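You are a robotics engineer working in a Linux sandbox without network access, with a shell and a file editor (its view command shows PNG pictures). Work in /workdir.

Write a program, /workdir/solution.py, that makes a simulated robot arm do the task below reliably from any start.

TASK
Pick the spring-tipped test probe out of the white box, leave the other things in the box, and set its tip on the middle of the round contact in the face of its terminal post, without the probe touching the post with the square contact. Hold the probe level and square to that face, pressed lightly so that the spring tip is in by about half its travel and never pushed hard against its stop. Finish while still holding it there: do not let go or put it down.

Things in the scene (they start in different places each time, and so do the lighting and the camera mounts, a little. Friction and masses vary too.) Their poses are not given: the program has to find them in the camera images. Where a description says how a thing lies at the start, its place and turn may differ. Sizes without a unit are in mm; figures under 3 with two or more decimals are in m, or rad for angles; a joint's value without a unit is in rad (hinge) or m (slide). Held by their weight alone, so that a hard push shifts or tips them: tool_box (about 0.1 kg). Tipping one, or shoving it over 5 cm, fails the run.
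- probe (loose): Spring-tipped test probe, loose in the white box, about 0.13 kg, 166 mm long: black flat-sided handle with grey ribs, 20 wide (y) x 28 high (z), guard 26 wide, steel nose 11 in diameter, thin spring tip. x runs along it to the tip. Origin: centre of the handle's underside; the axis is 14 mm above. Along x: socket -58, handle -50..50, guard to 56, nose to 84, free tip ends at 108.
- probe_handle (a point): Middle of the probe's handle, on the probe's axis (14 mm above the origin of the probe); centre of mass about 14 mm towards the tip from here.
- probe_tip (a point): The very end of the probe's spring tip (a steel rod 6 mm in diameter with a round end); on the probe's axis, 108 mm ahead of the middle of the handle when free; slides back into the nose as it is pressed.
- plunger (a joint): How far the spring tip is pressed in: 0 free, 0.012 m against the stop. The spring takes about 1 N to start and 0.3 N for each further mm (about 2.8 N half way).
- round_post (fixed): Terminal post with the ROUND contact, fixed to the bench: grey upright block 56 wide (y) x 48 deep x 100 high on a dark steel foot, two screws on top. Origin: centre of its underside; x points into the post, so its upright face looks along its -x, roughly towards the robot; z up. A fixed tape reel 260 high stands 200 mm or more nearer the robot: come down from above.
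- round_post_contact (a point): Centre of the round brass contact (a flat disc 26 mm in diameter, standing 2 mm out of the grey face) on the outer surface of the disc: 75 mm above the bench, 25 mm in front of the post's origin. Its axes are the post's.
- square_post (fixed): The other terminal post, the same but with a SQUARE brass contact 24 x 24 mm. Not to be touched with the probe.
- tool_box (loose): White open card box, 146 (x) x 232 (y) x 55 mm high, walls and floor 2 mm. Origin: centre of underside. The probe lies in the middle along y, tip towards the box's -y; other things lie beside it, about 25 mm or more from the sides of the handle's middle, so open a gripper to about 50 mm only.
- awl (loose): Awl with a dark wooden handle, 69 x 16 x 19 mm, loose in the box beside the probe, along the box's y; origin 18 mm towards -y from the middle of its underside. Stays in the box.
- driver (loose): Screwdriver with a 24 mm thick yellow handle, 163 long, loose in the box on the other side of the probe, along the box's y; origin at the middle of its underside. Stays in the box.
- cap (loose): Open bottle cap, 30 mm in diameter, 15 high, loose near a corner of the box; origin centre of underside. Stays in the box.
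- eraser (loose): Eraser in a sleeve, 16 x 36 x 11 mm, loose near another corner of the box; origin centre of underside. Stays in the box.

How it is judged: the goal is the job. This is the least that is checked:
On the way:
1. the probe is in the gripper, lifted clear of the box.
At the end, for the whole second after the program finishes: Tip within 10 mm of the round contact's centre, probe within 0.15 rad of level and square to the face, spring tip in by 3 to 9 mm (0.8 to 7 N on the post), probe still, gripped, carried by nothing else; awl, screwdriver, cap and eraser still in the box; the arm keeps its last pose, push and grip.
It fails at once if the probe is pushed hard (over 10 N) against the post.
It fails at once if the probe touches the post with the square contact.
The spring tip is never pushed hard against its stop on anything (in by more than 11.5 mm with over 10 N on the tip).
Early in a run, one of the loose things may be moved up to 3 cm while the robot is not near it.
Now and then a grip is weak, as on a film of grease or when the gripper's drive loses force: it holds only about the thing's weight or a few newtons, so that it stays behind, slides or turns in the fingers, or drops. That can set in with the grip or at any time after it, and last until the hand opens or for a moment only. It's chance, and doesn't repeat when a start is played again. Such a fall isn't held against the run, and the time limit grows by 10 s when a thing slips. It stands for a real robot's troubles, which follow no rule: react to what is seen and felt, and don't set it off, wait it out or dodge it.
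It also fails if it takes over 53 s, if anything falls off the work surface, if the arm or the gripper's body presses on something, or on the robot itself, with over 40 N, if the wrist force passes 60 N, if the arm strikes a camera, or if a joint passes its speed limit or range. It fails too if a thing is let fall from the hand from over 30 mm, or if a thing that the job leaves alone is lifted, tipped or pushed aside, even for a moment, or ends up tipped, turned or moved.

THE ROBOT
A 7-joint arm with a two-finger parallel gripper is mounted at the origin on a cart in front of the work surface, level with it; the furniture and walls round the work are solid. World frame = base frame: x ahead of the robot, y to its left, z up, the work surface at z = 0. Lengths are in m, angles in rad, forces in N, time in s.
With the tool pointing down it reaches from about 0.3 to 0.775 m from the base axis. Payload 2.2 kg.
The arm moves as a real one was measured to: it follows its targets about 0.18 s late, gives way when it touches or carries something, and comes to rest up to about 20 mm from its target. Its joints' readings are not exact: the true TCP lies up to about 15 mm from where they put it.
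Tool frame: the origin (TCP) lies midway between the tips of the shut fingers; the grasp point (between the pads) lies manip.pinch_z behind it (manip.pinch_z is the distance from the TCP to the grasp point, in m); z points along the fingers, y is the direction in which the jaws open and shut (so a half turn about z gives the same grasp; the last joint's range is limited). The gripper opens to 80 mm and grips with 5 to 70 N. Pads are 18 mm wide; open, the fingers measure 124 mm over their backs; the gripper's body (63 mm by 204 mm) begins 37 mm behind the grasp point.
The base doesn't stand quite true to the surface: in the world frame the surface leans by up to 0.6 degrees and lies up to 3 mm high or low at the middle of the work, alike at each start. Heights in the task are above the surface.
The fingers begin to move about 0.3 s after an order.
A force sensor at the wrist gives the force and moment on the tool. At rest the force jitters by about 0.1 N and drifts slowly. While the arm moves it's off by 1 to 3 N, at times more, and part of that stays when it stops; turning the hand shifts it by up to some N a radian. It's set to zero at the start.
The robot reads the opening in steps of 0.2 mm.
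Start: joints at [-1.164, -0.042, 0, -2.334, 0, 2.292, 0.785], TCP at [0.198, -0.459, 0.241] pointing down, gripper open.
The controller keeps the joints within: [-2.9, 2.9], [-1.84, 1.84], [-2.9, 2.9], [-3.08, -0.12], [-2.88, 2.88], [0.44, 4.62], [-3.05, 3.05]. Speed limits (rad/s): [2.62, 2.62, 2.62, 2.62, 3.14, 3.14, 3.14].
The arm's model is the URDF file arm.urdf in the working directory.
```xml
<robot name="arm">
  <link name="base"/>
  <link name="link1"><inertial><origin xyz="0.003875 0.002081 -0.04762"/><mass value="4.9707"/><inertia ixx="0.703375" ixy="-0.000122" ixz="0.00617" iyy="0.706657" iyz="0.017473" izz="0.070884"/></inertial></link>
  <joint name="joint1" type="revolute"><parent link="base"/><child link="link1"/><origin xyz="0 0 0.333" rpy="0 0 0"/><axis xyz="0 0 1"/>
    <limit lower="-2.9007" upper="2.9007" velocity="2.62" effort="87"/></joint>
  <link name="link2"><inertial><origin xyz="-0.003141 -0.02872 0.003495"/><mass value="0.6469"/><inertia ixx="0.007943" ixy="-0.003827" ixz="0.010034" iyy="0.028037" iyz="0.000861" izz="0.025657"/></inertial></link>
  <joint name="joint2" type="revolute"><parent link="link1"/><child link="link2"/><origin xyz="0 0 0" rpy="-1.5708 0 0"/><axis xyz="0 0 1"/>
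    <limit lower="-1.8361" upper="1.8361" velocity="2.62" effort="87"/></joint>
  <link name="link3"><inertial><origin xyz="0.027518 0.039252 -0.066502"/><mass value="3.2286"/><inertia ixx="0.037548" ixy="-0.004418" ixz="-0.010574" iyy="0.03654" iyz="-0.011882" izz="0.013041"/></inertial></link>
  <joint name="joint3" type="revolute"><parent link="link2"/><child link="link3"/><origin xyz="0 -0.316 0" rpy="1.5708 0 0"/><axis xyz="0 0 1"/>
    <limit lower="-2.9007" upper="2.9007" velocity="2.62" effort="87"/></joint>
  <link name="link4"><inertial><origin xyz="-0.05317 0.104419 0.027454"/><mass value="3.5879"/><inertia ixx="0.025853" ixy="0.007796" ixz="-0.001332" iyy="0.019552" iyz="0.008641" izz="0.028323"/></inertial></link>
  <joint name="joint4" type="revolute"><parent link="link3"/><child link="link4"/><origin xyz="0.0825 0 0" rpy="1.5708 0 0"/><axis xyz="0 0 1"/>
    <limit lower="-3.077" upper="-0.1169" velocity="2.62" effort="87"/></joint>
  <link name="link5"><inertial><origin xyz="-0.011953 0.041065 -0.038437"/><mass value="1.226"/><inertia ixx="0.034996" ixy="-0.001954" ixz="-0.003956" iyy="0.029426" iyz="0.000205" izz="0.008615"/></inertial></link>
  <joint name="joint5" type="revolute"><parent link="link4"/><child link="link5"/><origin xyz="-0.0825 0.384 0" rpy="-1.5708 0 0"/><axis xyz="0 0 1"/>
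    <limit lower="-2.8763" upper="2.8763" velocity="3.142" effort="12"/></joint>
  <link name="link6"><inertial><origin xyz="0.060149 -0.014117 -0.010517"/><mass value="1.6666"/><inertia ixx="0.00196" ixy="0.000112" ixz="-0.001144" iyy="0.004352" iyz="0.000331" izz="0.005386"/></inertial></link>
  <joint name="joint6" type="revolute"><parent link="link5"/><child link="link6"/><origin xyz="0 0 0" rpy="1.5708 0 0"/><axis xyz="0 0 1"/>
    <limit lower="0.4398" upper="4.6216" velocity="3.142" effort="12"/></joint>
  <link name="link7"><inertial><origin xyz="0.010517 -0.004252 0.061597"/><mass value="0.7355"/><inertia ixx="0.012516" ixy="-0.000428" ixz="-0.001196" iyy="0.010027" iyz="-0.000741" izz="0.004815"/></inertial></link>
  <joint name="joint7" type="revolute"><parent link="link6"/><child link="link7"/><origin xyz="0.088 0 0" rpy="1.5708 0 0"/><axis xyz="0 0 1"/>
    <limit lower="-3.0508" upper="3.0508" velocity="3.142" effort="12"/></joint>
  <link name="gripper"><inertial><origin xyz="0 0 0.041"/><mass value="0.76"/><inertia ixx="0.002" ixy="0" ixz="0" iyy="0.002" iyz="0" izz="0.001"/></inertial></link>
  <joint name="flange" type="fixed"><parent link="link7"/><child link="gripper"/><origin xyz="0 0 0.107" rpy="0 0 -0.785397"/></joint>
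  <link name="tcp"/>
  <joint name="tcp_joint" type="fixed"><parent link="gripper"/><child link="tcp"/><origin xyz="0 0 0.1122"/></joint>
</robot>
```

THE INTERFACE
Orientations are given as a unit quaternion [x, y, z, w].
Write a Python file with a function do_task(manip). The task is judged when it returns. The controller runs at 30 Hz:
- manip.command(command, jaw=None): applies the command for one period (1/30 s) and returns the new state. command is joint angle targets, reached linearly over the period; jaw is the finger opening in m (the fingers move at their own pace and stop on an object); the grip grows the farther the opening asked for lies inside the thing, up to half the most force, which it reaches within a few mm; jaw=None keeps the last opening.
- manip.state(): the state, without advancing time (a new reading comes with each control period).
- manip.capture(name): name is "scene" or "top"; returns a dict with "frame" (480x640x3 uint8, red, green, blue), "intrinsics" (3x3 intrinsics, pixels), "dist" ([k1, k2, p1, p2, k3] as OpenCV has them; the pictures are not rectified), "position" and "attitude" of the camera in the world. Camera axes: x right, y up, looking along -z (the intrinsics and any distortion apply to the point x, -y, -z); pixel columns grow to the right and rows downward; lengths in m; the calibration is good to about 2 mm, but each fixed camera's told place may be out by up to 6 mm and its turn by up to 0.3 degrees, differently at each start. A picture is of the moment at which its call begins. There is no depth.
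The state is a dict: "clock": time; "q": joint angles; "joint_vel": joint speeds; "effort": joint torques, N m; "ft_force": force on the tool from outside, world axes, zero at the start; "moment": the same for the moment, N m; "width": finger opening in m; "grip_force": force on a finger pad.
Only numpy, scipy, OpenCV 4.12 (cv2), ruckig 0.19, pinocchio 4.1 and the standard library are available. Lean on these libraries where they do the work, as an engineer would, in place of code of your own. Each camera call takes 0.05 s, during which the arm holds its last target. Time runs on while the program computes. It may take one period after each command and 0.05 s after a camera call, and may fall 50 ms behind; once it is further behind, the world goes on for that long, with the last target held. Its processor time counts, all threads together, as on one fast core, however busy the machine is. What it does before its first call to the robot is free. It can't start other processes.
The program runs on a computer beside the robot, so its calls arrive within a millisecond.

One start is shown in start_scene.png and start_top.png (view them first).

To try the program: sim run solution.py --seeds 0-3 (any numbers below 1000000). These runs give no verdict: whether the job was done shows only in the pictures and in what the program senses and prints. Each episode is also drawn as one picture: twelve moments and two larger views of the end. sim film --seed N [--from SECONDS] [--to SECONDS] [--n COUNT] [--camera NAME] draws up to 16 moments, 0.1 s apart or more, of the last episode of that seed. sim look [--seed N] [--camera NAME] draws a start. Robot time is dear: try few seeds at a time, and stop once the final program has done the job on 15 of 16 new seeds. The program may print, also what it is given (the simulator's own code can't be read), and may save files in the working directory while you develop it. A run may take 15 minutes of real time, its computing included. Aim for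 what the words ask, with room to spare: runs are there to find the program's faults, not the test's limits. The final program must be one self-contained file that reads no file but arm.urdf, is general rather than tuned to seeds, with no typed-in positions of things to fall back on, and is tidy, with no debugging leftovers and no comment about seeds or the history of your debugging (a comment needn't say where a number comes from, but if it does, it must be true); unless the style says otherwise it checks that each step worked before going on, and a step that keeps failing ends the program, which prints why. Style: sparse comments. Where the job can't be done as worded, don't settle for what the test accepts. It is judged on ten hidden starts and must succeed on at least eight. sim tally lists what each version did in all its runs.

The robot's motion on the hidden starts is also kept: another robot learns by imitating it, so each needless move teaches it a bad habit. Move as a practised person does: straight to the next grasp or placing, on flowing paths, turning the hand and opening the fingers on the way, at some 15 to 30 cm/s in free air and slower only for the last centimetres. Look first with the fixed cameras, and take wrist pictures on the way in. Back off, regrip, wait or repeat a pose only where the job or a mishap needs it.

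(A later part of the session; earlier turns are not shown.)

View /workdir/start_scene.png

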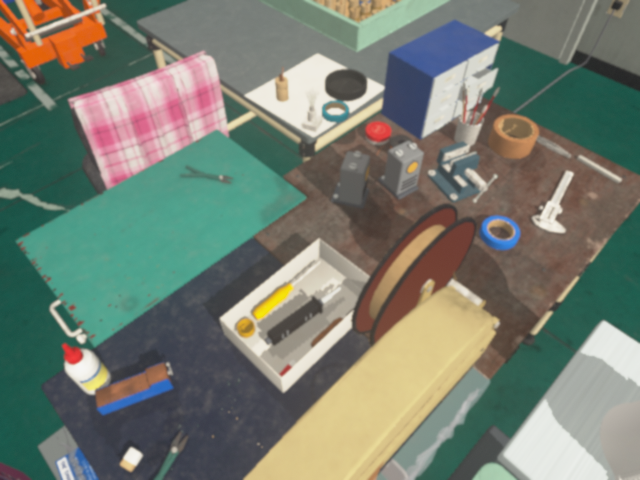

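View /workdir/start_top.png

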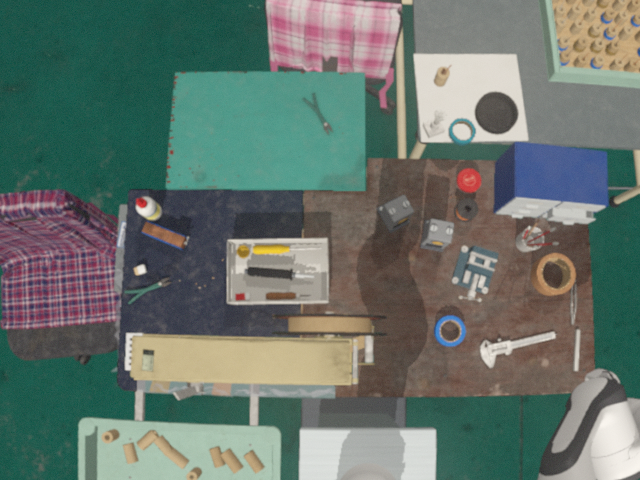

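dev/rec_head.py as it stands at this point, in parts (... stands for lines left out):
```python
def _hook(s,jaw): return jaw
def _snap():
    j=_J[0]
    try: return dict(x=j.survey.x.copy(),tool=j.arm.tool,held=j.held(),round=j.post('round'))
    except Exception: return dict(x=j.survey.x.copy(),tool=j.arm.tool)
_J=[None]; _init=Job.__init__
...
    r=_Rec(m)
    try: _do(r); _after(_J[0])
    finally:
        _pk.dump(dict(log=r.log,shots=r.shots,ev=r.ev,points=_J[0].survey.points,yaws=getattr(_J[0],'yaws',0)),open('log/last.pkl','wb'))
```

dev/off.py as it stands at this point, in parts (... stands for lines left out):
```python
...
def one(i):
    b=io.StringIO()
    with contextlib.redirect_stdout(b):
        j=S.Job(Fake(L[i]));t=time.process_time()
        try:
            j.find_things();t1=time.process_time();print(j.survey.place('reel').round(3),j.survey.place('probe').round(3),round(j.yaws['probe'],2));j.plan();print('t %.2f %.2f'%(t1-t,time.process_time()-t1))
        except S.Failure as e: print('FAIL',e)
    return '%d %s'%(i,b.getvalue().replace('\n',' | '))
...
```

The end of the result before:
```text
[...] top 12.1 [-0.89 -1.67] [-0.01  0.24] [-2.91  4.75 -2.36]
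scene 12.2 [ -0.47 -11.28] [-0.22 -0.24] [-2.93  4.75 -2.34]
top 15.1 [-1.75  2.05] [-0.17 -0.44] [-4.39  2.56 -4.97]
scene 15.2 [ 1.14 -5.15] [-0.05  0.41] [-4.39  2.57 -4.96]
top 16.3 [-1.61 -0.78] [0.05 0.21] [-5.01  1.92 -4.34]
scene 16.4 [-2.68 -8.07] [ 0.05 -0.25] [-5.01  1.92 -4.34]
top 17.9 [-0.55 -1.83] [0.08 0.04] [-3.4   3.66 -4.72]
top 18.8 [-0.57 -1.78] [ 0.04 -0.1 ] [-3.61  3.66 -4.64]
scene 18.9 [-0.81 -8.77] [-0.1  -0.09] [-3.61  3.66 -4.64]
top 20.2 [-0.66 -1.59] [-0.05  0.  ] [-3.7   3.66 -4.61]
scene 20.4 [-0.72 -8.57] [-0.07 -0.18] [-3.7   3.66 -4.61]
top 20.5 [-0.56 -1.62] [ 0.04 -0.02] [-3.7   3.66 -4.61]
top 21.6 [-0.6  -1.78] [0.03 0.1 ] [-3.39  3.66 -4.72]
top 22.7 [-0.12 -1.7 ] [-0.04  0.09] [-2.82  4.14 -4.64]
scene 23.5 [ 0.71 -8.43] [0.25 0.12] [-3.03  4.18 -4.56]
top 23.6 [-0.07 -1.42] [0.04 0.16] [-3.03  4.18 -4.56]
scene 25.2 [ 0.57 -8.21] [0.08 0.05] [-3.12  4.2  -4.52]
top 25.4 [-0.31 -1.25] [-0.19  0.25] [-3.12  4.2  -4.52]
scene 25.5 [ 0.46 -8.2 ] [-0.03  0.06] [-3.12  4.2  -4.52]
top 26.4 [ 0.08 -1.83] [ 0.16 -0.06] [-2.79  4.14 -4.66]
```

```bash
cd /workdir; python3 - <<'E'
s=open('solution.py').read()
def rep(a,b):
    global s
    assert s.count(a)==1,(s.count(a),a)
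    s=s.replace(a,b)
def between(a,b,new):
    global s
    i=s.index(a);j=s.index(b,i) if b else len(s);s=s[:i]+new+s[j:]
rep('CAP = pose((0.088, 0.055, 0), yaw=-0.216)       #','CAP = pose((0.0885, 0.0735, 0.001), yaw=-0.216)     #')
rep('''OPENING = 0.044
CARRY_HEIGHT = 0.16
STANDOFF = 0.012
MAX_SKEW = 0.07
''','''CARRY_HEIGHT = 0.16
MAX_SKEW = 0.07         # off square, and only where the probe would not fit otherwise
ATTEMPTS = 4
''')
between('def to_polar','def from_polar','''def joint7(bearing, yaw, swivel):
    """Roughly where joint 7 stands when the hand points down."""
    return wrap(np.pi / 4 + bearing - yaw + 0.7 * swivel)


def to_polar(T, swivel):
    """Hand pose as (radius, bearing, height, yaw, pitch, roll, swivel), with the yaw that joint 7 can reach."""
    (x, y, z), (yaw, pitch, roll) = T[:3, 3], angles(T)
    bearing = np.arctan2(y, x)
    yaw = np.pi / 4 + bearing + 0.7 * swivel - joint7(bearing, yaw, swivel)
    return np.array([np.hypot(x, y), bearing, z, yaw, pitch, roll, swivel])


''')
between('def fit(view','def stencil','''def fit(view, box, model, x, steps, hidden=None, rounds=8):
    """Adjusts x until the drawing of model(x) matches the picture. Returns it and the fitted colours."""
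    image = LINEAR[view.crop(box)]
    seen = image.reshape(-1, 3)
    clear = np.ones(len(seen), bool) if hidden is None else hidden[box[1]:, box[0]:][:box[3], :box[2]].ravel() == 0
    x, steps = np.array(x, float), np.array(steps)
    count = 1 + max(max(solid.paint) for solid, _ in model(x))
    trust, colours = np.ones(len(seen), np.float32), np.full((count - 2, 3), np.nan)
    for _ in range(rounds):
        cover = render(view, box, model(x), count)
        behind = fill_in(image, clear & (cover[:, 0] > 0.97))
        use = clear & (cover[:, IGNORE] < 0.1) & (cover[:, 0] < 0.995)
        if use.sum() < 20:
            break
        A, rest = cover[use, 2:], (seen - cover[:, :1] * behind)[use]
        Aw = A * trust[use, None]
        colours = np.linalg.solve(Aw.T @ A + 0.05 * np.eye(count - 2), Aw.T @ rest + 0.05 * seen[use].mean(0))
        error = rest - A @ colours
        size = (error ** 2).mean(1)
        trust[use] = 1 / (1 + size / (4 * np.median(size) + 1))
        changes = [(render(view, box, model(x + d), count) - render(view, box, model(x - d), count))[use] / 2
                   for d in np.diag(steps)]
        J = np.array([c[:, :1] * behind[use] + c[:, 2:] @ colours for c in changes])
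        Jw = (J * trust[use, None]).reshape(len(x), -1)
        move = 1.3 * np.linalg.solve(Jw @ J.reshape(len(x), -1).T + np.eye(len(x)), Jw @ error.ravel())
        x += steps * np.clip(move, -3, 3)
        if np.abs(move).max() < 0.08:
            break
    return x, np.vstack([np.zeros((2, 3)), colours])


''')
rep('''    return standing(fit(view, box, lambda x: [(s, standing(x)) for s in POST + [CONTACTS["round"]]] + screen,
                        guess, [MM, MM, 0.04]))''','''    x, _ = fit(view, box, lambda x: [(s, standing(x)) for s in POST + [CONTACTS["round"]]] + screen,
               guess, [MM, MM, 0.04])
    return standing(x)''')
between('def lying','CAP = ','''def fit_probe(view, guess, hidden=None):
    """Slides and turns the pose `guess` about on its level until it fits."""
    def moved(x):
        return pose((x[0], x[1], 0)) @ guess @ pose(yaw=x[2])
    box = view.window(apply(guess, PROBE_POINTS), 9)
    x, _ = fit(view, box, lambda x: probe_parts(view, moved(x)), np.zeros(3), [MM, MM, 0.02], hidden)
    return moved(x)


def find_probe_in_box(view, near, hidden=None):
    rough, contrast = spot_probe(view, near)
    return fit_probe(view, pose((*rough[:2], AXIS_IN_BOX), rough[2]), hidden) if contrast > 45 else None


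def side_gaps(view, T):
    """Free width to the left and right of the handle at T, up to the nearest coloured thing."""
    along, across = np.meshgrid(np.arange(-14, 15, 2) * MM, np.arange(14, 46) * MM)
    gaps = []
    for side in (1, -1):
        plan = view.plan(T[2, 3], apply(T, np.dstack([along, side * across, 0 * along]))[..., :2])
        taken = ((plan[..., 0] - plan[..., 2]) / plan[..., 0].clip(60) > 0.4).sum(1) > 1
        gaps.append(across[taken.argmax() if taken.any() else -1, 0] - 0.01)
    return np.array(gaps)


''')
between('class Survey','# ---------------------------------------------------------------- motion','''class Survey:
    """Kalman filter over the errors of the joint readings, the cameras and the places of things."""
    JOINTS, CAP_PLACE = slice(0, 7), slice(7, 10)
    CAMERAS = {"scene": slice(10, 16), "top": slice(16, 22)}

    def __init__(self):
        self.x = np.zeros(22)
        self.cov = np.diag(np.r_[[0.005] * 7, [0.7 * MM] * 3, [0.003] * 12] ** 2)
        self.slots = {}

    def enter(self, name, value, sigma):
        n = len(self.x)
        self.x, self.cov = np.r_[self.x, value], np.pad(self.cov, (0, len(value)))
        self.cov[n:, n:] = np.diag(sigma) ** 2
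        self.slots[name] = slice(n, len(self.x))

    def get(self, name, x=None):
        return (self.x if x is None else x)[self.slots[name]]

    def shift(self, view, p, x=None):
        """How far from p the view's own calibration puts a point that is at p."""
        error = (self.x if x is None else x)[self.CAMERAS[view.name]]
        return error[:3] + pin.skew(error[3:]) @ (p - view.p)

    def as_seen(self, view, T):
        return pose(self.shift(view, T[:3, 3])) @ T

    def observe(self, view, uv, locate, sigma):
        """Takes in pixel uv of the point locate(x), unless it is far out."""
        states = self.x + 1e-4 * np.eye(len(self.x) + 1, len(self.x), -1)
        pixels = view.project([p + self.shift(view, p, x) for x, p in zip(states, map(locate, states))])
        H, surprise = (pixels[1:] - pixels[0]).T / 1e-4, uv - pixels[0]
        S = H @ self.cov @ H.T + sigma ** 2 * np.eye(2)
        if surprise @ np.linalg.solve(S, surprise) > 25:
            return False
        gain = self.cov @ H.T @ np.linalg.inv(S)
        self.x, self.cov = self.x + gain @ surprise, self.cov - gain @ H @ self.cov
        return True

    def add_point(self, name, sightings, height_sigma=0.003, sigma=0.35):
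        """Enters a point from {view: where that view puts it}; False if the views disagree."""
        self.enter(name, np.mean(list(sightings.values()), 0), [0.05, 0.05, height_sigma])
        return all([self.observe(view, view.project(p), lambda x: self.get(name, x), sigma)
                    for view, p in sightings.items()])

    def sight_wrist(self, view, state):
        def cap(x):
            return frame(state["q"] + x[self.JOINTS], "link6") @ pose(x[self.CAP_PLACE]) @ CAP
        uv = find_cap(view, self.as_seen(view, cap(self.x)), 14)
        speed = np.linalg.norm(jacobian(state["q"], "link6")[:3] @ state["joint_vel"])
        return uv is not None and self.observe(view, uv, lambda x: cap(x)[:3, 3], 0.4 + 5 * speed)


''')
rep('''The hand frame sits at the grasp point, x along the probe, z up."""''','''The hand frame sits at the grasp point, z up and y along the jaws."""''')
between('        self.set_tool(0)','    def planned','''        self.tool = pose((0, 0, -manip.pinch_z), roll=np.pi)
        self.origin = to_polar(self.hand(), self.q[2])

    def hand(self, q=None, x=None):
        q, x = self.state["q"] if q is None else q, self.survey.x if x is None else x
        return frame(q + x[Survey.JOINTS], "tcp") @ self.tool

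    def joints(self, hand, swivel):
        _, bearing, _, yaw = to_polar(hand, swivel)[:4]
        guess = np.array([bearing - 0.7 * swivel, 0.4, swivel, -2.1, 0, 2.5, joint7(bearing, yaw, swivel)])
        return solve_ik(hand @ self.tool, swivel, guess, 10)

''')
rep("pose((0, 0, -manip.pinch_z), roll=np.pi)\n","pose((0, 0, -manip.pinch_z), roll=np.pi)       # its own inverse\n")
rep("        self.q = self.state[\"q\"].copy()\n","        self.q = np.array(self.state[\"q\"])\n")
between('# ---------------------------------------------------------------- the job',None,'''# ---------------------------------------------------------------- the job

class Job:
    def __init__(self, manip):
        self.survey = Survey()
        self.arm = Arm(manip, self.survey)
        self.turns = {}
        self.grasp_q = None
        self.cameras = itertools.cycle(("top", "scene"))
        self.doubts = self.weak_for = 0

    # -------- where things are

    def post(self, name):
        return pose(self.survey.get(name)) @ self.turns[name] @ pose((0, 0, -0.09))

    def probe(self, x=None):
        return pose(self.survey.get("probe", x)) @ self.turns["probe"]

    def held(self, x=None):
        """The probe's pose in the hand; the pads centre it and square it up."""
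        flip = pose(yaw=self.way.flip)
        T = np.linalg.inv(self.arm.hand(self.grasp_q, x) @ flip) @ self.probe(x)
        dx, dz, pitch = self.survey.get("seat", x)
        return flip @ pose((T[0, 3] + dx, 0, T[2, 3] + dz), pitch=pitch - np.arcsin(T[2, 0]))

    def tip_pose(self, depth, skew, pitch=0.0):
        """The probe's pose with its free tip `depth` beyond the contact."""
        return self.post("round") @ pose(CONTACT_AT, skew) @ pose((depth, 0, 0), pitch=pitch) @ pose((-TIP, 0, 0))

    def press_pose(self, depth, pitch=0.0):
        return self.tip_pose(depth, self.way.skew, pitch) @ np.linalg.inv(self.held())

    def grasp_pose(self):
        way = self.way
        return self.probe() @ pose((0, self.aside, 0), roll=way.lean) @ grip(way.along, way.pitch, way.flip)

    def hidden(self, view, state):
        """Mask of what the arm, the posts and the reel may hide."""
        mask = np.zeros(view.image.shape[:2], np.uint8)
        balls = arm_spheres(state["q"] + self.survey.x[Survey.JOINTS])
        for *p, radius in balls:
            p = p + self.survey.shift(view, np.array(p))
            size = 1.05 * radius * view.K[0, 0] / ((p - view.p) @ view.R[:, 2]) + 3
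            cv2.circle(mask, view.project(p).astype(int), int(size), 1, -1)
        reel = self.survey.as_seen(view, pose(self.survey.get("reel")))
        cv2.fillConvexPoly(mask, cv2.convexHull(view.project(apply(reel, REEL.points)).astype(np.int32)), 1)
        return mask

    def find_things(self):
        views = self.first = {name: self.arm.capture(name)[0] for name in ("scene", "top")}
        self.survey.add_point("reel", {views["top"]: find_reel(views["top"])}, sigma=0.7)
        spots = spot_posts(views)
        posts = [{view: fit_post(view, a[name], b[name]) for name, view in views.items()}
                 for a, b in (spots, spots[::-1])]
        votes = [sum(roundness(view, T) for view, T in post.items()) for post in posts]
        if abs(votes[0] - votes[1]) < 15:
            raise Failure("could not tell the round contact from the square one")
        for name, k in zip(("square", "round"), np.argsort(votes)):
            self.turns[name] = pose(yaw=np.mean([angles(T)[0] for T in posts[k].values()]))
            if not self.survey.add_point(name, {view: apply(T, (0, 0, 0.09)) for view, T in posts[k].items()}):
                raise Failure("the cameras disagree about the posts")
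        rough, _ = spot_probe(views["top"])
        found = {view: find_probe_in_box(view, rough) for view in views.values()}
        if any(T is None for T in found.values()) or not self.enter_probe(found):
            raise Failure("could not find the probe in the box")
        self.first_probe, self.rest = found, self.probe()

    def enter_probe(self, found):
        self.turns["probe"] = pose(yaw=angles(sum(found.values()) / len(found))[0])
        return self.survey.add_point("probe", {view: T[:3, 3] for view, T in found.items()})

    def check_probe(self, view, state):
        """Follows the probe if it no longer lies where it was seen."""
        expected = self.survey.as_seen(view, self.probe())
        T = find_probe_in_box(view, np.r_[expected[:2, 3], angles(expected)[0]], self.hidden(view, state))
        if T is None:
            raise Mishap("the probe is not where it lay")
        T = pose((T[:3, 3] - view.p) * ((expected[2, 3] - view.p[2]) / (T[2, 3] - view.p[2]) - 1)) @ T
        change = T[:3, 3] - expected[:3, 3]
        print("recheck", (change * 1e3).round(1), round(wrap(angles(T)[0] - angles(expected)[0]), 3))
        if np.linalg.norm(change) > 0.002 or abs(wrap(angles(T)[0] - angles(expected)[0])) > 0.04:
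            self.survey.x[self.survey.slots["probe"]] += change
            self.turns["probe"] = pose(yaw=angles(T)[0])

    # -------- planning

    def plan(self):
        """Chooses the grip, the elbow and the way in that leave room at the box and at the post."""
        arm, reel, square = self.arm, self.survey.get("reel"), self.post("square")
        outward = np.sign(self.probe()[:2, 1] @ self.probe()[:2, 3])

        def posture(hand, others):
            """(cost, swivel, room) for the hand as it is, and half a turn round."""
            arm.pulse()
            options = [], []
            for swivel in (0, -0.3, 0.3, -0.6, 0.6, -0.9, 0.9, -1.2, 1.2):
                cost = (swivel / 0.5) ** 2
                if all(way and min(way)[0] < cost for way in options):
                    break
                q = arm.joints(hand, swivel)
                balls = arm_spheres(q)
                room = min([reel_gap(reel, balls)] + [post_gap(T, balls) for T in others])
                for way, q7 in zip(options, (q[6], wrap(q[6] + np.pi))):
                    way.append((cost + crowding(room, 0.01) + (max(abs(q7) - 2.75, 0) / 0.06) ** 2, swivel, room))
            return [min(way) for way in options]

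        entries = []
        for skew, (standoff, dip) in itertools.product(MAX_SKEW * np.array([0, -0.5, 0.5, -1, 1]), WAYS_IN):
            path = [self.tip_pose(HALF_TRAVEL, skew), self.tip_pose(-standoff, skew, dip)]
            balls = np.vstack([placed(T, PROBE_SPHERES) for T in path + [pose((0, 0, 0.04)) @ path[1]]])
            rooms = post_gap(square, balls), reel_gap(reel, balls)
            if rooms[0] > 0.002 and rooms[1] > -0.001:
                cost = 4 * (skew / MAX_SKEW) ** 2 + 300 * (WAYS_IN[0][0] - standoff) + 12 * dip
                entries.append((cost + crowding(rooms[0], 0.012) + crowding(rooms[1], 0.008), skew, standoff, dip, path))
        if not entries:
            raise Failure("the square post or the reel stands where the probe would have to be held")

        best = (np.inf,)
        for along, pitch in itertools.product(BALANCE + MM * np.array([0, 11, -12, 22, -24, -36, -48]), (0, 0.12, 0.24)):
            base = ((along - BALANCE) / 0.022) ** 2 + (pitch / 0.1) ** 2
            if base + min(entries)[0] > best[0]:
                continue
            hold = grip(along, pitch, 0)
            picks = []
            for lean in -outward * np.array([0, 0.04, 0.08]):
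                ways = posture(self.probe() @ pose(roll=lean) @ hold, [square, self.post("round")])
                picks.append([(cost + (lean / 0.04) ** 2, swivel, room, lean) for cost, swivel, room in ways])
            picks = [min(way) for way in zip(*picks)]
            for cost, skew, standoff, dip, path in sorted(entries):
                fingers = np.vstack([placed(T @ hold @ arm.tool, ARM_SPHERES["tcp"]) for T in path])
                cost += base + crowding(post_gap(square, fingers), 0.008)
                if cost + min(picks)[0] > best[0]:
                    continue
                for k, put in enumerate(posture(self.tip_pose(0 if dip else -standoff, skew) @ hold, [])):
                    room = min(picks[k][2], put[2], post_gap(square, fingers))
                    way = Way(along, pitch, k * np.pi, picks[k][3], picks[k][1], skew, standoff, dip, put[1])
                    best = min(best, (cost + picks[k][0] + put[0] + 0.5 * k, room, way, picks[k][2], put[2]))
        print("plan", np.round(best[:2], 3), np.round(best[2], 3), np.round(best[3:], 3))
        if best[1] < -0.006:
            raise Failure("no room for the hand beside the posts and the reel")
        self.way, self.aside = best[2], 0.0

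    # -------- moving

    def look(self, name):
        view, state = self.arm.capture(name)
        self.sightings[name] += self.survey.sight_wrist(view, state)
        if self.grasp_q is not None and name == "scene":
            self.check_seat(view, state)
        return view, state

    def run(self, until, looks=0.0, bump=np.inf):
        """Follows the plan up to a time, looking every `looks` seconds. False if the hand ran into something."""
        arm = self.arm
        due = arm.now
        while arm.now < until:
            if looks and arm.now >= due:
                self.look(next(self.cameras))
                due = arm.now + looks
            else:
                arm.tick()
            self.check_grip()
            if np.linalg.norm(arm.state["ft_force"] - self.tare) > bump:
                arm.halt()
                return False
        return True

    def aim(self, hand, swivel, rise=0.0, **pace):
        return self.arm.add(to_polar(hand, swivel) + only(2, rise) - self.arm.goal(), **pace)

    def rise(self, height=CARRY_HEIGHT):
        """Starts straight up; returns the time from which the hand may move sideways."""
        return self.arm.add(only(2, max(height - self.arm.goal()[2], 0)), speed=0.25).end - 0.35

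    def travel(self, hand, swivel, start, height=CARRY_HEIGHT):
        """Crosses to above a pose, bowing outwards if the reel is in the way."""
        arm, reel = self.arm, self.survey.get("reel")
        goal = to_polar(hand, swivel)
        goal[2] = max(height, goal[2] + 0.04)
        cross = Stroke(goal - arm.goal(), max(start, arm.now))
        options = []
        for bow in (0, 0.03, 0.06, 0.09):
            half = 0.5 * cross.duration
            strokes = [cross] if not bow else [cross, Stroke(only(0, bow), cross.start, at_least=half),
                                               Stroke(only(0, -bow), cross.start + half + 2 * bow, at_least=half)]
            gaps = []
            for t in np.linspace(cross.start, strokes[-1].end, 14):
                x = arm.planned(t, strokes)
                balls = arm_spheres(arm.joints(from_polar(x), x[6]))
                if self.grasp_q is not None:
                    balls = np.vstack([balls, placed(from_polar(x) @ self.held(), PROBE_SPHERES)])
                gaps.append(reel_gap(reel, balls))
            options.append((min(gaps), strokes))
            if min(gaps) > min(0.015, gaps[0] - MM, gaps[-1] - MM):
                break
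        print("bow", [round(a, 3) for a, _ in options])
        arm.strokes += max(options, key=lambda option: option[0])[1]

    def weigh(self, samples):
        readings = []
        for _ in range(samples):
            self.run(self.arm.now + DT / 2)
            readings.append(self.arm.state["ft_force"])
        return np.mean(readings, 0)

    # -------- watching the grip

    def check_grip(self):
        if self.grasp_q is None:
            return
        state = self.arm.state
        if state["width"] < 0.012:
            raise Mishap("the probe slipped out of the fingers")
        self.weak_for = self.weak_for + 1 if state["grip_force"] < 12 else 0
        if self.weak_for > 6:
            raise Mishap("the grip has gone weak")

    def check_seat(self, view, state):
        pass

    # -------- the steps

    def pick(self, start):
        arm, way = self.arm, self.way
        self.sightings = {"top": 0, "scene": 0}
        self.tare = arm.state["ft_force"]
        self.travel(self.grasp_pose(), way.pick_swivel, start)
        arm.jaw = 0.044
        arrival = arm.end()
        self.run(arrival - 1.3)
        above, _ = self.look("top")
        self.run(arrival - 0.75)
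        self.look("top")
        self.run(arrival - 0.55)
        self.check_probe(*self.look("scene"))
        gaps = side_gaps(above, self.survey.as_seen(above, self.probe()) @ pose((way.along, 0, 0)))
        play = np.clip((gaps - 0.008) / 2, 0.003, 0.012)
        arm.jaw, self.aside = 0.02 + play.sum(), (play[0] - play[1]) / 2
        print("gaps", gaps, arm.now, arrival)
        down = self.aim(self.grasp_pose(), way.pick_swivel, 0.025, start=arrival - 0.35, speed=0.18)
        self.run(down.end - 0.3, 0.12)
        if min(self.sightings.values()) < 1:
            raise Failure("could not see the wrist with both cameras")
        self.tare = arm.state["ft_force"]
        down = self.aim(self.grasp_pose(), way.pick_swivel, speed=0.05)
        if not self.run(down.end - 0.15, 0.15, bump=7):
            short = arm.hand()[2, 3] - self.grasp_pose()[2, 3]
            print("bump", short)
            if short > 0.005:
                raise Mishap("the hand met something on the way down")
            arm.add(only(2, arm.hand()[2, 3] + MM - arm.goal()[2]))
        arm.jaw = 0.0
        deadline = arm.now + 1.2
        while arm.state["grip_force"] < 25 and arm.now < deadline:
            self.run(arm.now + DT / 2)
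        print("grip", arm.now, arm.state["width"], arm.state["grip_force"], arm.state["ft_force"] - self.tare)
        if not 0.017 < arm.state["width"] < 0.031 or arm.state["grip_force"] < 25:
            raise Mishap("the fingers did not close firmly on the handle")
        self.survey.enter("seat", np.zeros(3), [0.7 * MM, 0.7 * MM, 0.01])
        self.grasp_q = arm.state["q"]
        arm.load += 1.3

    def carry(self):
        arm, way = self.arm, self.way

        def ready():
            return self.press_pose(-way.standoff, way.dip)
        self.travel(ready(), way.post_swivel, self.rise())
        while arm.now < arm.end() - 0.4:
            self.run(min(arm.now + 0.25, arm.end() - 0.3))
            self.look("scene")
        self.tare = arm.state["ft_force"]
        down = self.aim(ready(), way.post_swivel, start=arm.end() - 0.2, speed=0.12)
        clear = self.run(down.end - 0.25, 0.12, bump=7) and self.run(self.aim(ready(), way.post_swivel).end, 0.12, bump=7)
        if not clear:
            raise Mishap("the probe met something on the way down")
        print("held", self.held()[:3, 3].round(4), arm.now)

    def press(self):
        arm, way = self.arm, self.way
        target = self.tip_pose(0, way.skew)
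        axis = target[:3, 0]

        def depth():
            return (apply(arm.hand() @ self.held(), (TIP, 0, 0)) - apply(target, (TIP, 0, 0))) @ axis
        self.run(arm.now + 0.1)
        self.tare = self.weigh(5)
        self.aim(self.press_pose(HALF_TRAVEL), way.post_swivel, speed=0.015)
        while arm.now < arm.end() + 0.0 or len(self.__dict__.setdefault("tr", [])) < 75:
            self.__dict__.setdefault("tr", []).append((depth() * 1e3, (self.tare - self.weigh(1)) @ axis))
            if self.tr[-1][1] > 4.2:
                arm.halt()
        print(np.round(self.tr[::3], 1).tolist())
        self.run(arm.now + 0.3, 0.1)


def do_task(manip):
    job = Job(manip)
    try:
        job.find_things()
        job.plan()
        job.arm.tick()
        job.pick(job.arm.now)
        job.carry()
        job.press()
    except (Failure, Mishap) as reason:
        print("Stopped:", reason)
''')
rep('''def crowding(distance''','''def grip(along, pitch, flip):
    """The hand's pose in the probe's frame."""
    return pose((along, 0, GRIP_RISE), pitch=pitch) @ pose(yaw=flip)


Way = collections.namedtuple("Way", "along pitch flip lean pick_swivel skew standoff dip post_swivel")
WAYS_IN = ((0.012, 0), (0.006, 0))
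REEL = Solid(disc(256, n=24), "x", -27, 27, [IGNORE])


def crowding(distance''')
rep('import itertools','import collections\nimport itertools')
open('solution.py','w').write(s)
s=open('dev/rec_head.py').read()
s=s.replace("points=_J[0].survey.points,yaws=getattr(_J[0],'yaws',0)","slots=_J[0].survey.slots,turns=_J[0].turns").replace("held=j.held(),","held=j.held() if j.grasp_q is not None else 1/0,cov=j.survey.cov.copy(),")
open('dev/rec_head.py','w').write(s)
s=open('dev/off.py').read()
s=s.replace("j=S.Job(Fake(L[i]));","j=S.Job(Fake(L[i]));j.survey.cov[10:22,10:22]*=1 if i<12 else 25;").replace("print(j.survey.place('reel').round(3),j.survey.place('probe').round(3),round(j.yaws['probe'],2));","j.survey.get('reel')[:]=(.388,.097,.14);print(j.survey.get('round')[:2].round(3),S.angles(j.turns['round'])[0].round(2),j.survey.get('probe')[:2].round(3),end=' ');")
open('dev/off.py','w').write(s)
E
python3 dev/off.py | head -30; dev/go.sh 3;python3 dev/pl.py 3; python3 dev/sh.py 3 3 14 scene
```

View /workdir/pics/p.png

View /workdir/pics/o.png

```text
0 [0.587 0.052] -0.21 [0.565 0.298] FAIL the square post or the reel stands where the probe would have to be held | 
1 [ 0.701 -0.001] 0.11 [0.555 0.297] plan [0.5   0.036] [ 0.014  0.     3.142 -0.     0.     0.     0.012  0.     0.   ] [0.036 0.038] | t 0.42 0.01 | 
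2 [ 0.687 -0.018] -0.24 [0.562 0.162] plan [0.474 0.012] [ 0.014  0.     0.    -0.    -0.3    0.     0.012  0.     0.   ] [0.012 0.022] | t 0.41 0.01 | 
3 [ 0.563 -0.131] -0.28 [0.619 0.186] plan [0.    0.011] [ 0.014  0.     0.    -0.     0.     0.     0.012  0.     0.   ] [0.058 0.011] | t 0.40 0.00 | 
4 [ 0.688 -0.061] -0.1 [0.578 0.23 ] plan [0.798 0.009] [ 0.002  0.     3.142 -0.     0.     0.     0.012  0.     0.   ] [0.038 0.024] | t 0.41 0.02 | 
5 [0.658 0.051] 0.22 [0.594 0.288] plan [1.11  0.015] [ 0.025  0.     3.142 -0.     0.     0.     0.012  0.    -0.3  ] [0.059 0.015] | t 0.44 0.02 | 
6 [ 0.578 -0.017] -0.22 [0.547 0.232] FAIL the square post or the reel stands where the probe would have to be held | 
7 [ 0.643 -0.036] 0.08 [0.549 0.194] plan [1.634 0.008] [ 0.014  0.     0.    -0.04   0.     0.     0.012  0.    -0.3  ] [0.009 0.008] | t 0.41 0.02 | 
8 [ 0.703 -0.151] 0.07 [0.615 0.207] plan [0.    0.017] [ 0.014  0.     0.    -0.     0.     0.     0.012  0.     0.   ] [0.064 0.093] | t 0.41 0.00 | 
9 [ 0.558 -0.08 ] 0.25 [0.531 0.256] plan [4.671 0.007] [ 0.036  0.12   0.    -0.     0.     0.     0.006  0.     0.   ] [0.007 0.009] | t 0.42 0.18 | 
10 [0.674 0.028] -0.1 [0.568 0.176] plan [0.572 0.008] [ 0.025  0.     0.    -0.     0.     0.     0.012  0.     0.   ] [0.008 0.016] | t 0.46 0.01 | 
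11 [ 0.685 -0.046] 0.22 [0.584 0.185] plan [3.356 0.005] [-0.01   0.     3.142 -0.     0.     0.035  0.012  0.     0.   ] [0.039 0.029] | t 0.50 0.03 | 
20 [0.667 0.004] 0.25 [0.519 0.237] plan [4.255 0.008] [-0.01   0.     0.    -0.04  -0.6    0.     0.012  0.    -0.3  ] [0.009 0.008] | t 0.44 0.06 | 
21 [0.648 0.004] -0.04 [0.541 0.188] plan [8.346 0.007] [-0.01   0.12   3.142 -0.08   0.     0.     0.012  0.    -0.3  ] [0.007 0.008] | t 0.52 0.17 | 
22 [ 0.686 -0.033] 0.18 [0.537 0.188] plan [2.427 0.006] [ 0.025  0.     0.    -0.04  -0.3    0.     0.012  0.     0.   ] [0.006 0.044] | t 0.43 0.03 | 
23 [ 0.589 -0.132] 0.09 [0.55  0.223] plan [0.819 0.011] [ 0.002  0.     3.142 -0.     0.     0.     0.012  0.     0.   ] [0.011 0.026] | t 0.51 0.02 | 
24 [ 0.587 -0.02 ] -0.02 [0.506 0.245] FAIL the square post or the reel stands where the probe would have to be held | 
25 [ 0.617 -0.018] -0.13 [0.567 0.183] plan [2.185 0.011] [ 0.025  0.12   0.    -0.     0.     0.     0.012  0.    -0.3  ] [0.022 0.011] | t 0.40 0.05 | 
26 [0.563 0.031] 0.06 [0.496 0.302] FAIL the square post or the reel stands where the probe would have to be held | 
27 [ 0.586 -0.107] 0.28 [0.591 0.286] plan [0.542 0.026] [ 0.014  0.     0.    -0.    -0.3    0.     0.012  0.     0.   ] [0.062 0.026] | t 0.44 0.01 | 
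28 [ 0.611 -0.038] 0.28 [0.549 0.219] plan [1.39  0.008] [ 0.002  0.     0.    -0.    -0.3    0.     0.012  0.     0.3  ] [0.009 0.008] | t 0.43 0.03 | 
29 [ 0.557 -0.015] -0.16 [0.534 0.183] FAIL the square post or the reel stands where the probe would have to be held | 
30 [ 0.689 -0.031] -0.17 [0.544 0.291] plan [10.339  0.006] [-0.01   0.     0.    -0.    -0.3   -0.07   0.012  0.    -0.3  ] [0.042 0.016] | t 0.48 0.02 | 
31 [ 0.642 -0.146] 0.1 [0.624 0.191] plan [0.    0.057] [ 0.014  0.     0.    -0.     0.     0.     0.012  0.     0.   ] [0.062 0.057] | t 0.46 0.00 | 
32 [ 0.593 -0.001] -0.22 [0.593 0.206] FAIL the square post or the reel stands where the probe would have to be held | 
33 [0.689 0.093] -0.15 [0.542 0.211] plan [1.662 0.01 ] [ 0.002  0.     0.    -0.04  -0.3    0.     0.012  0.     0.   ] [0.01  0.012] | t 0.39 0.03 | 
34 [ 0.647 -0.118] 0.05 [0.531 0.232] plan [2.056 0.007] [ 0.002  0.     0.    -0.04   0.     0.     0.012  0.     0.   ] [0.007 0.033] | t 0.45 0.02 | 
35 [0.623 0.078] -0.18 [0.506 0.241] plan [7.209 0.006] [ 0.036  0.12   0.    -0.08   0.     0.     0.012  0.     0.   ] [0.006 0.013] | t 0.43 0.13 | 
36 [ 0.7   -0.107] -0.21 [0.544 0.223] plan [1.    0.012] [ 0.014  0.     0.    -0.04   0.     0.     0.012  0.     0.   ] [0.012 0.057] | t 0.47 0.01 | 
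37 [ 0.568 -0.046] 0.2 [0.605 0.221] plan [2.538 0.009] [ 0.036  0.     0.    -0.     0.     0.     0.012  0.     0.6  ] [0.052 0.009] | t 0.41 0.07 | 
seed 3: ran (13.32 s, 0.42 s of it while the program computed)
  peaks (forces smoothed over 0.04 s; joint_speed as a share of its limit): {'wrist_N': 3.18, 'joint_speed': 0.61}
  printed:
    plan [0.005 0.01 ] [ 0.014  0.     0.    -0.     0.     0.     0.012  0.     0.   ] [0.058 0.01 ]
    bow [np.float64(0.101)]
    recheck [ 0.  -0.1  0. ] 0.004
    gaps [0.035 0.033] 3.093333333333333 3.4749127126197035
    grip 5.126666666666662 0.01968 34.8512989282608 [0.48249577 0.93566522 0.12584827]
    bow [np.float64(0.012), np.float64(0.026)]
    held [-0.0148  0.     -0.0084] 8.459999999999987
    [[-12.4, 0.1], [-12.4, 0.6], [-11.4, 0.5], [-9.8, 0.2], [-8.1, -0.1], [-6.5, 0.1], [-4.9, 0.0], [-3.3, 0.3], [-1.9, -0.0], [-0.4, 0.1], [1.1, 0.2], [2.6, 0.7], [3.4, 1.7], [3.9, 1.4], [4.1, 1.7], [4.2, 1.6], [4.4, 1.6], [4.5, 1.7], [4.6, 1.7], [4.8, 1.7], [4.9, 1.7], [5.0, 1.8], [5.1, 1.8], [5.1, 1.9], [5.2, 2.0]]
seed 3 drawn, picture: /workdir/pics/film_16_3.png
```

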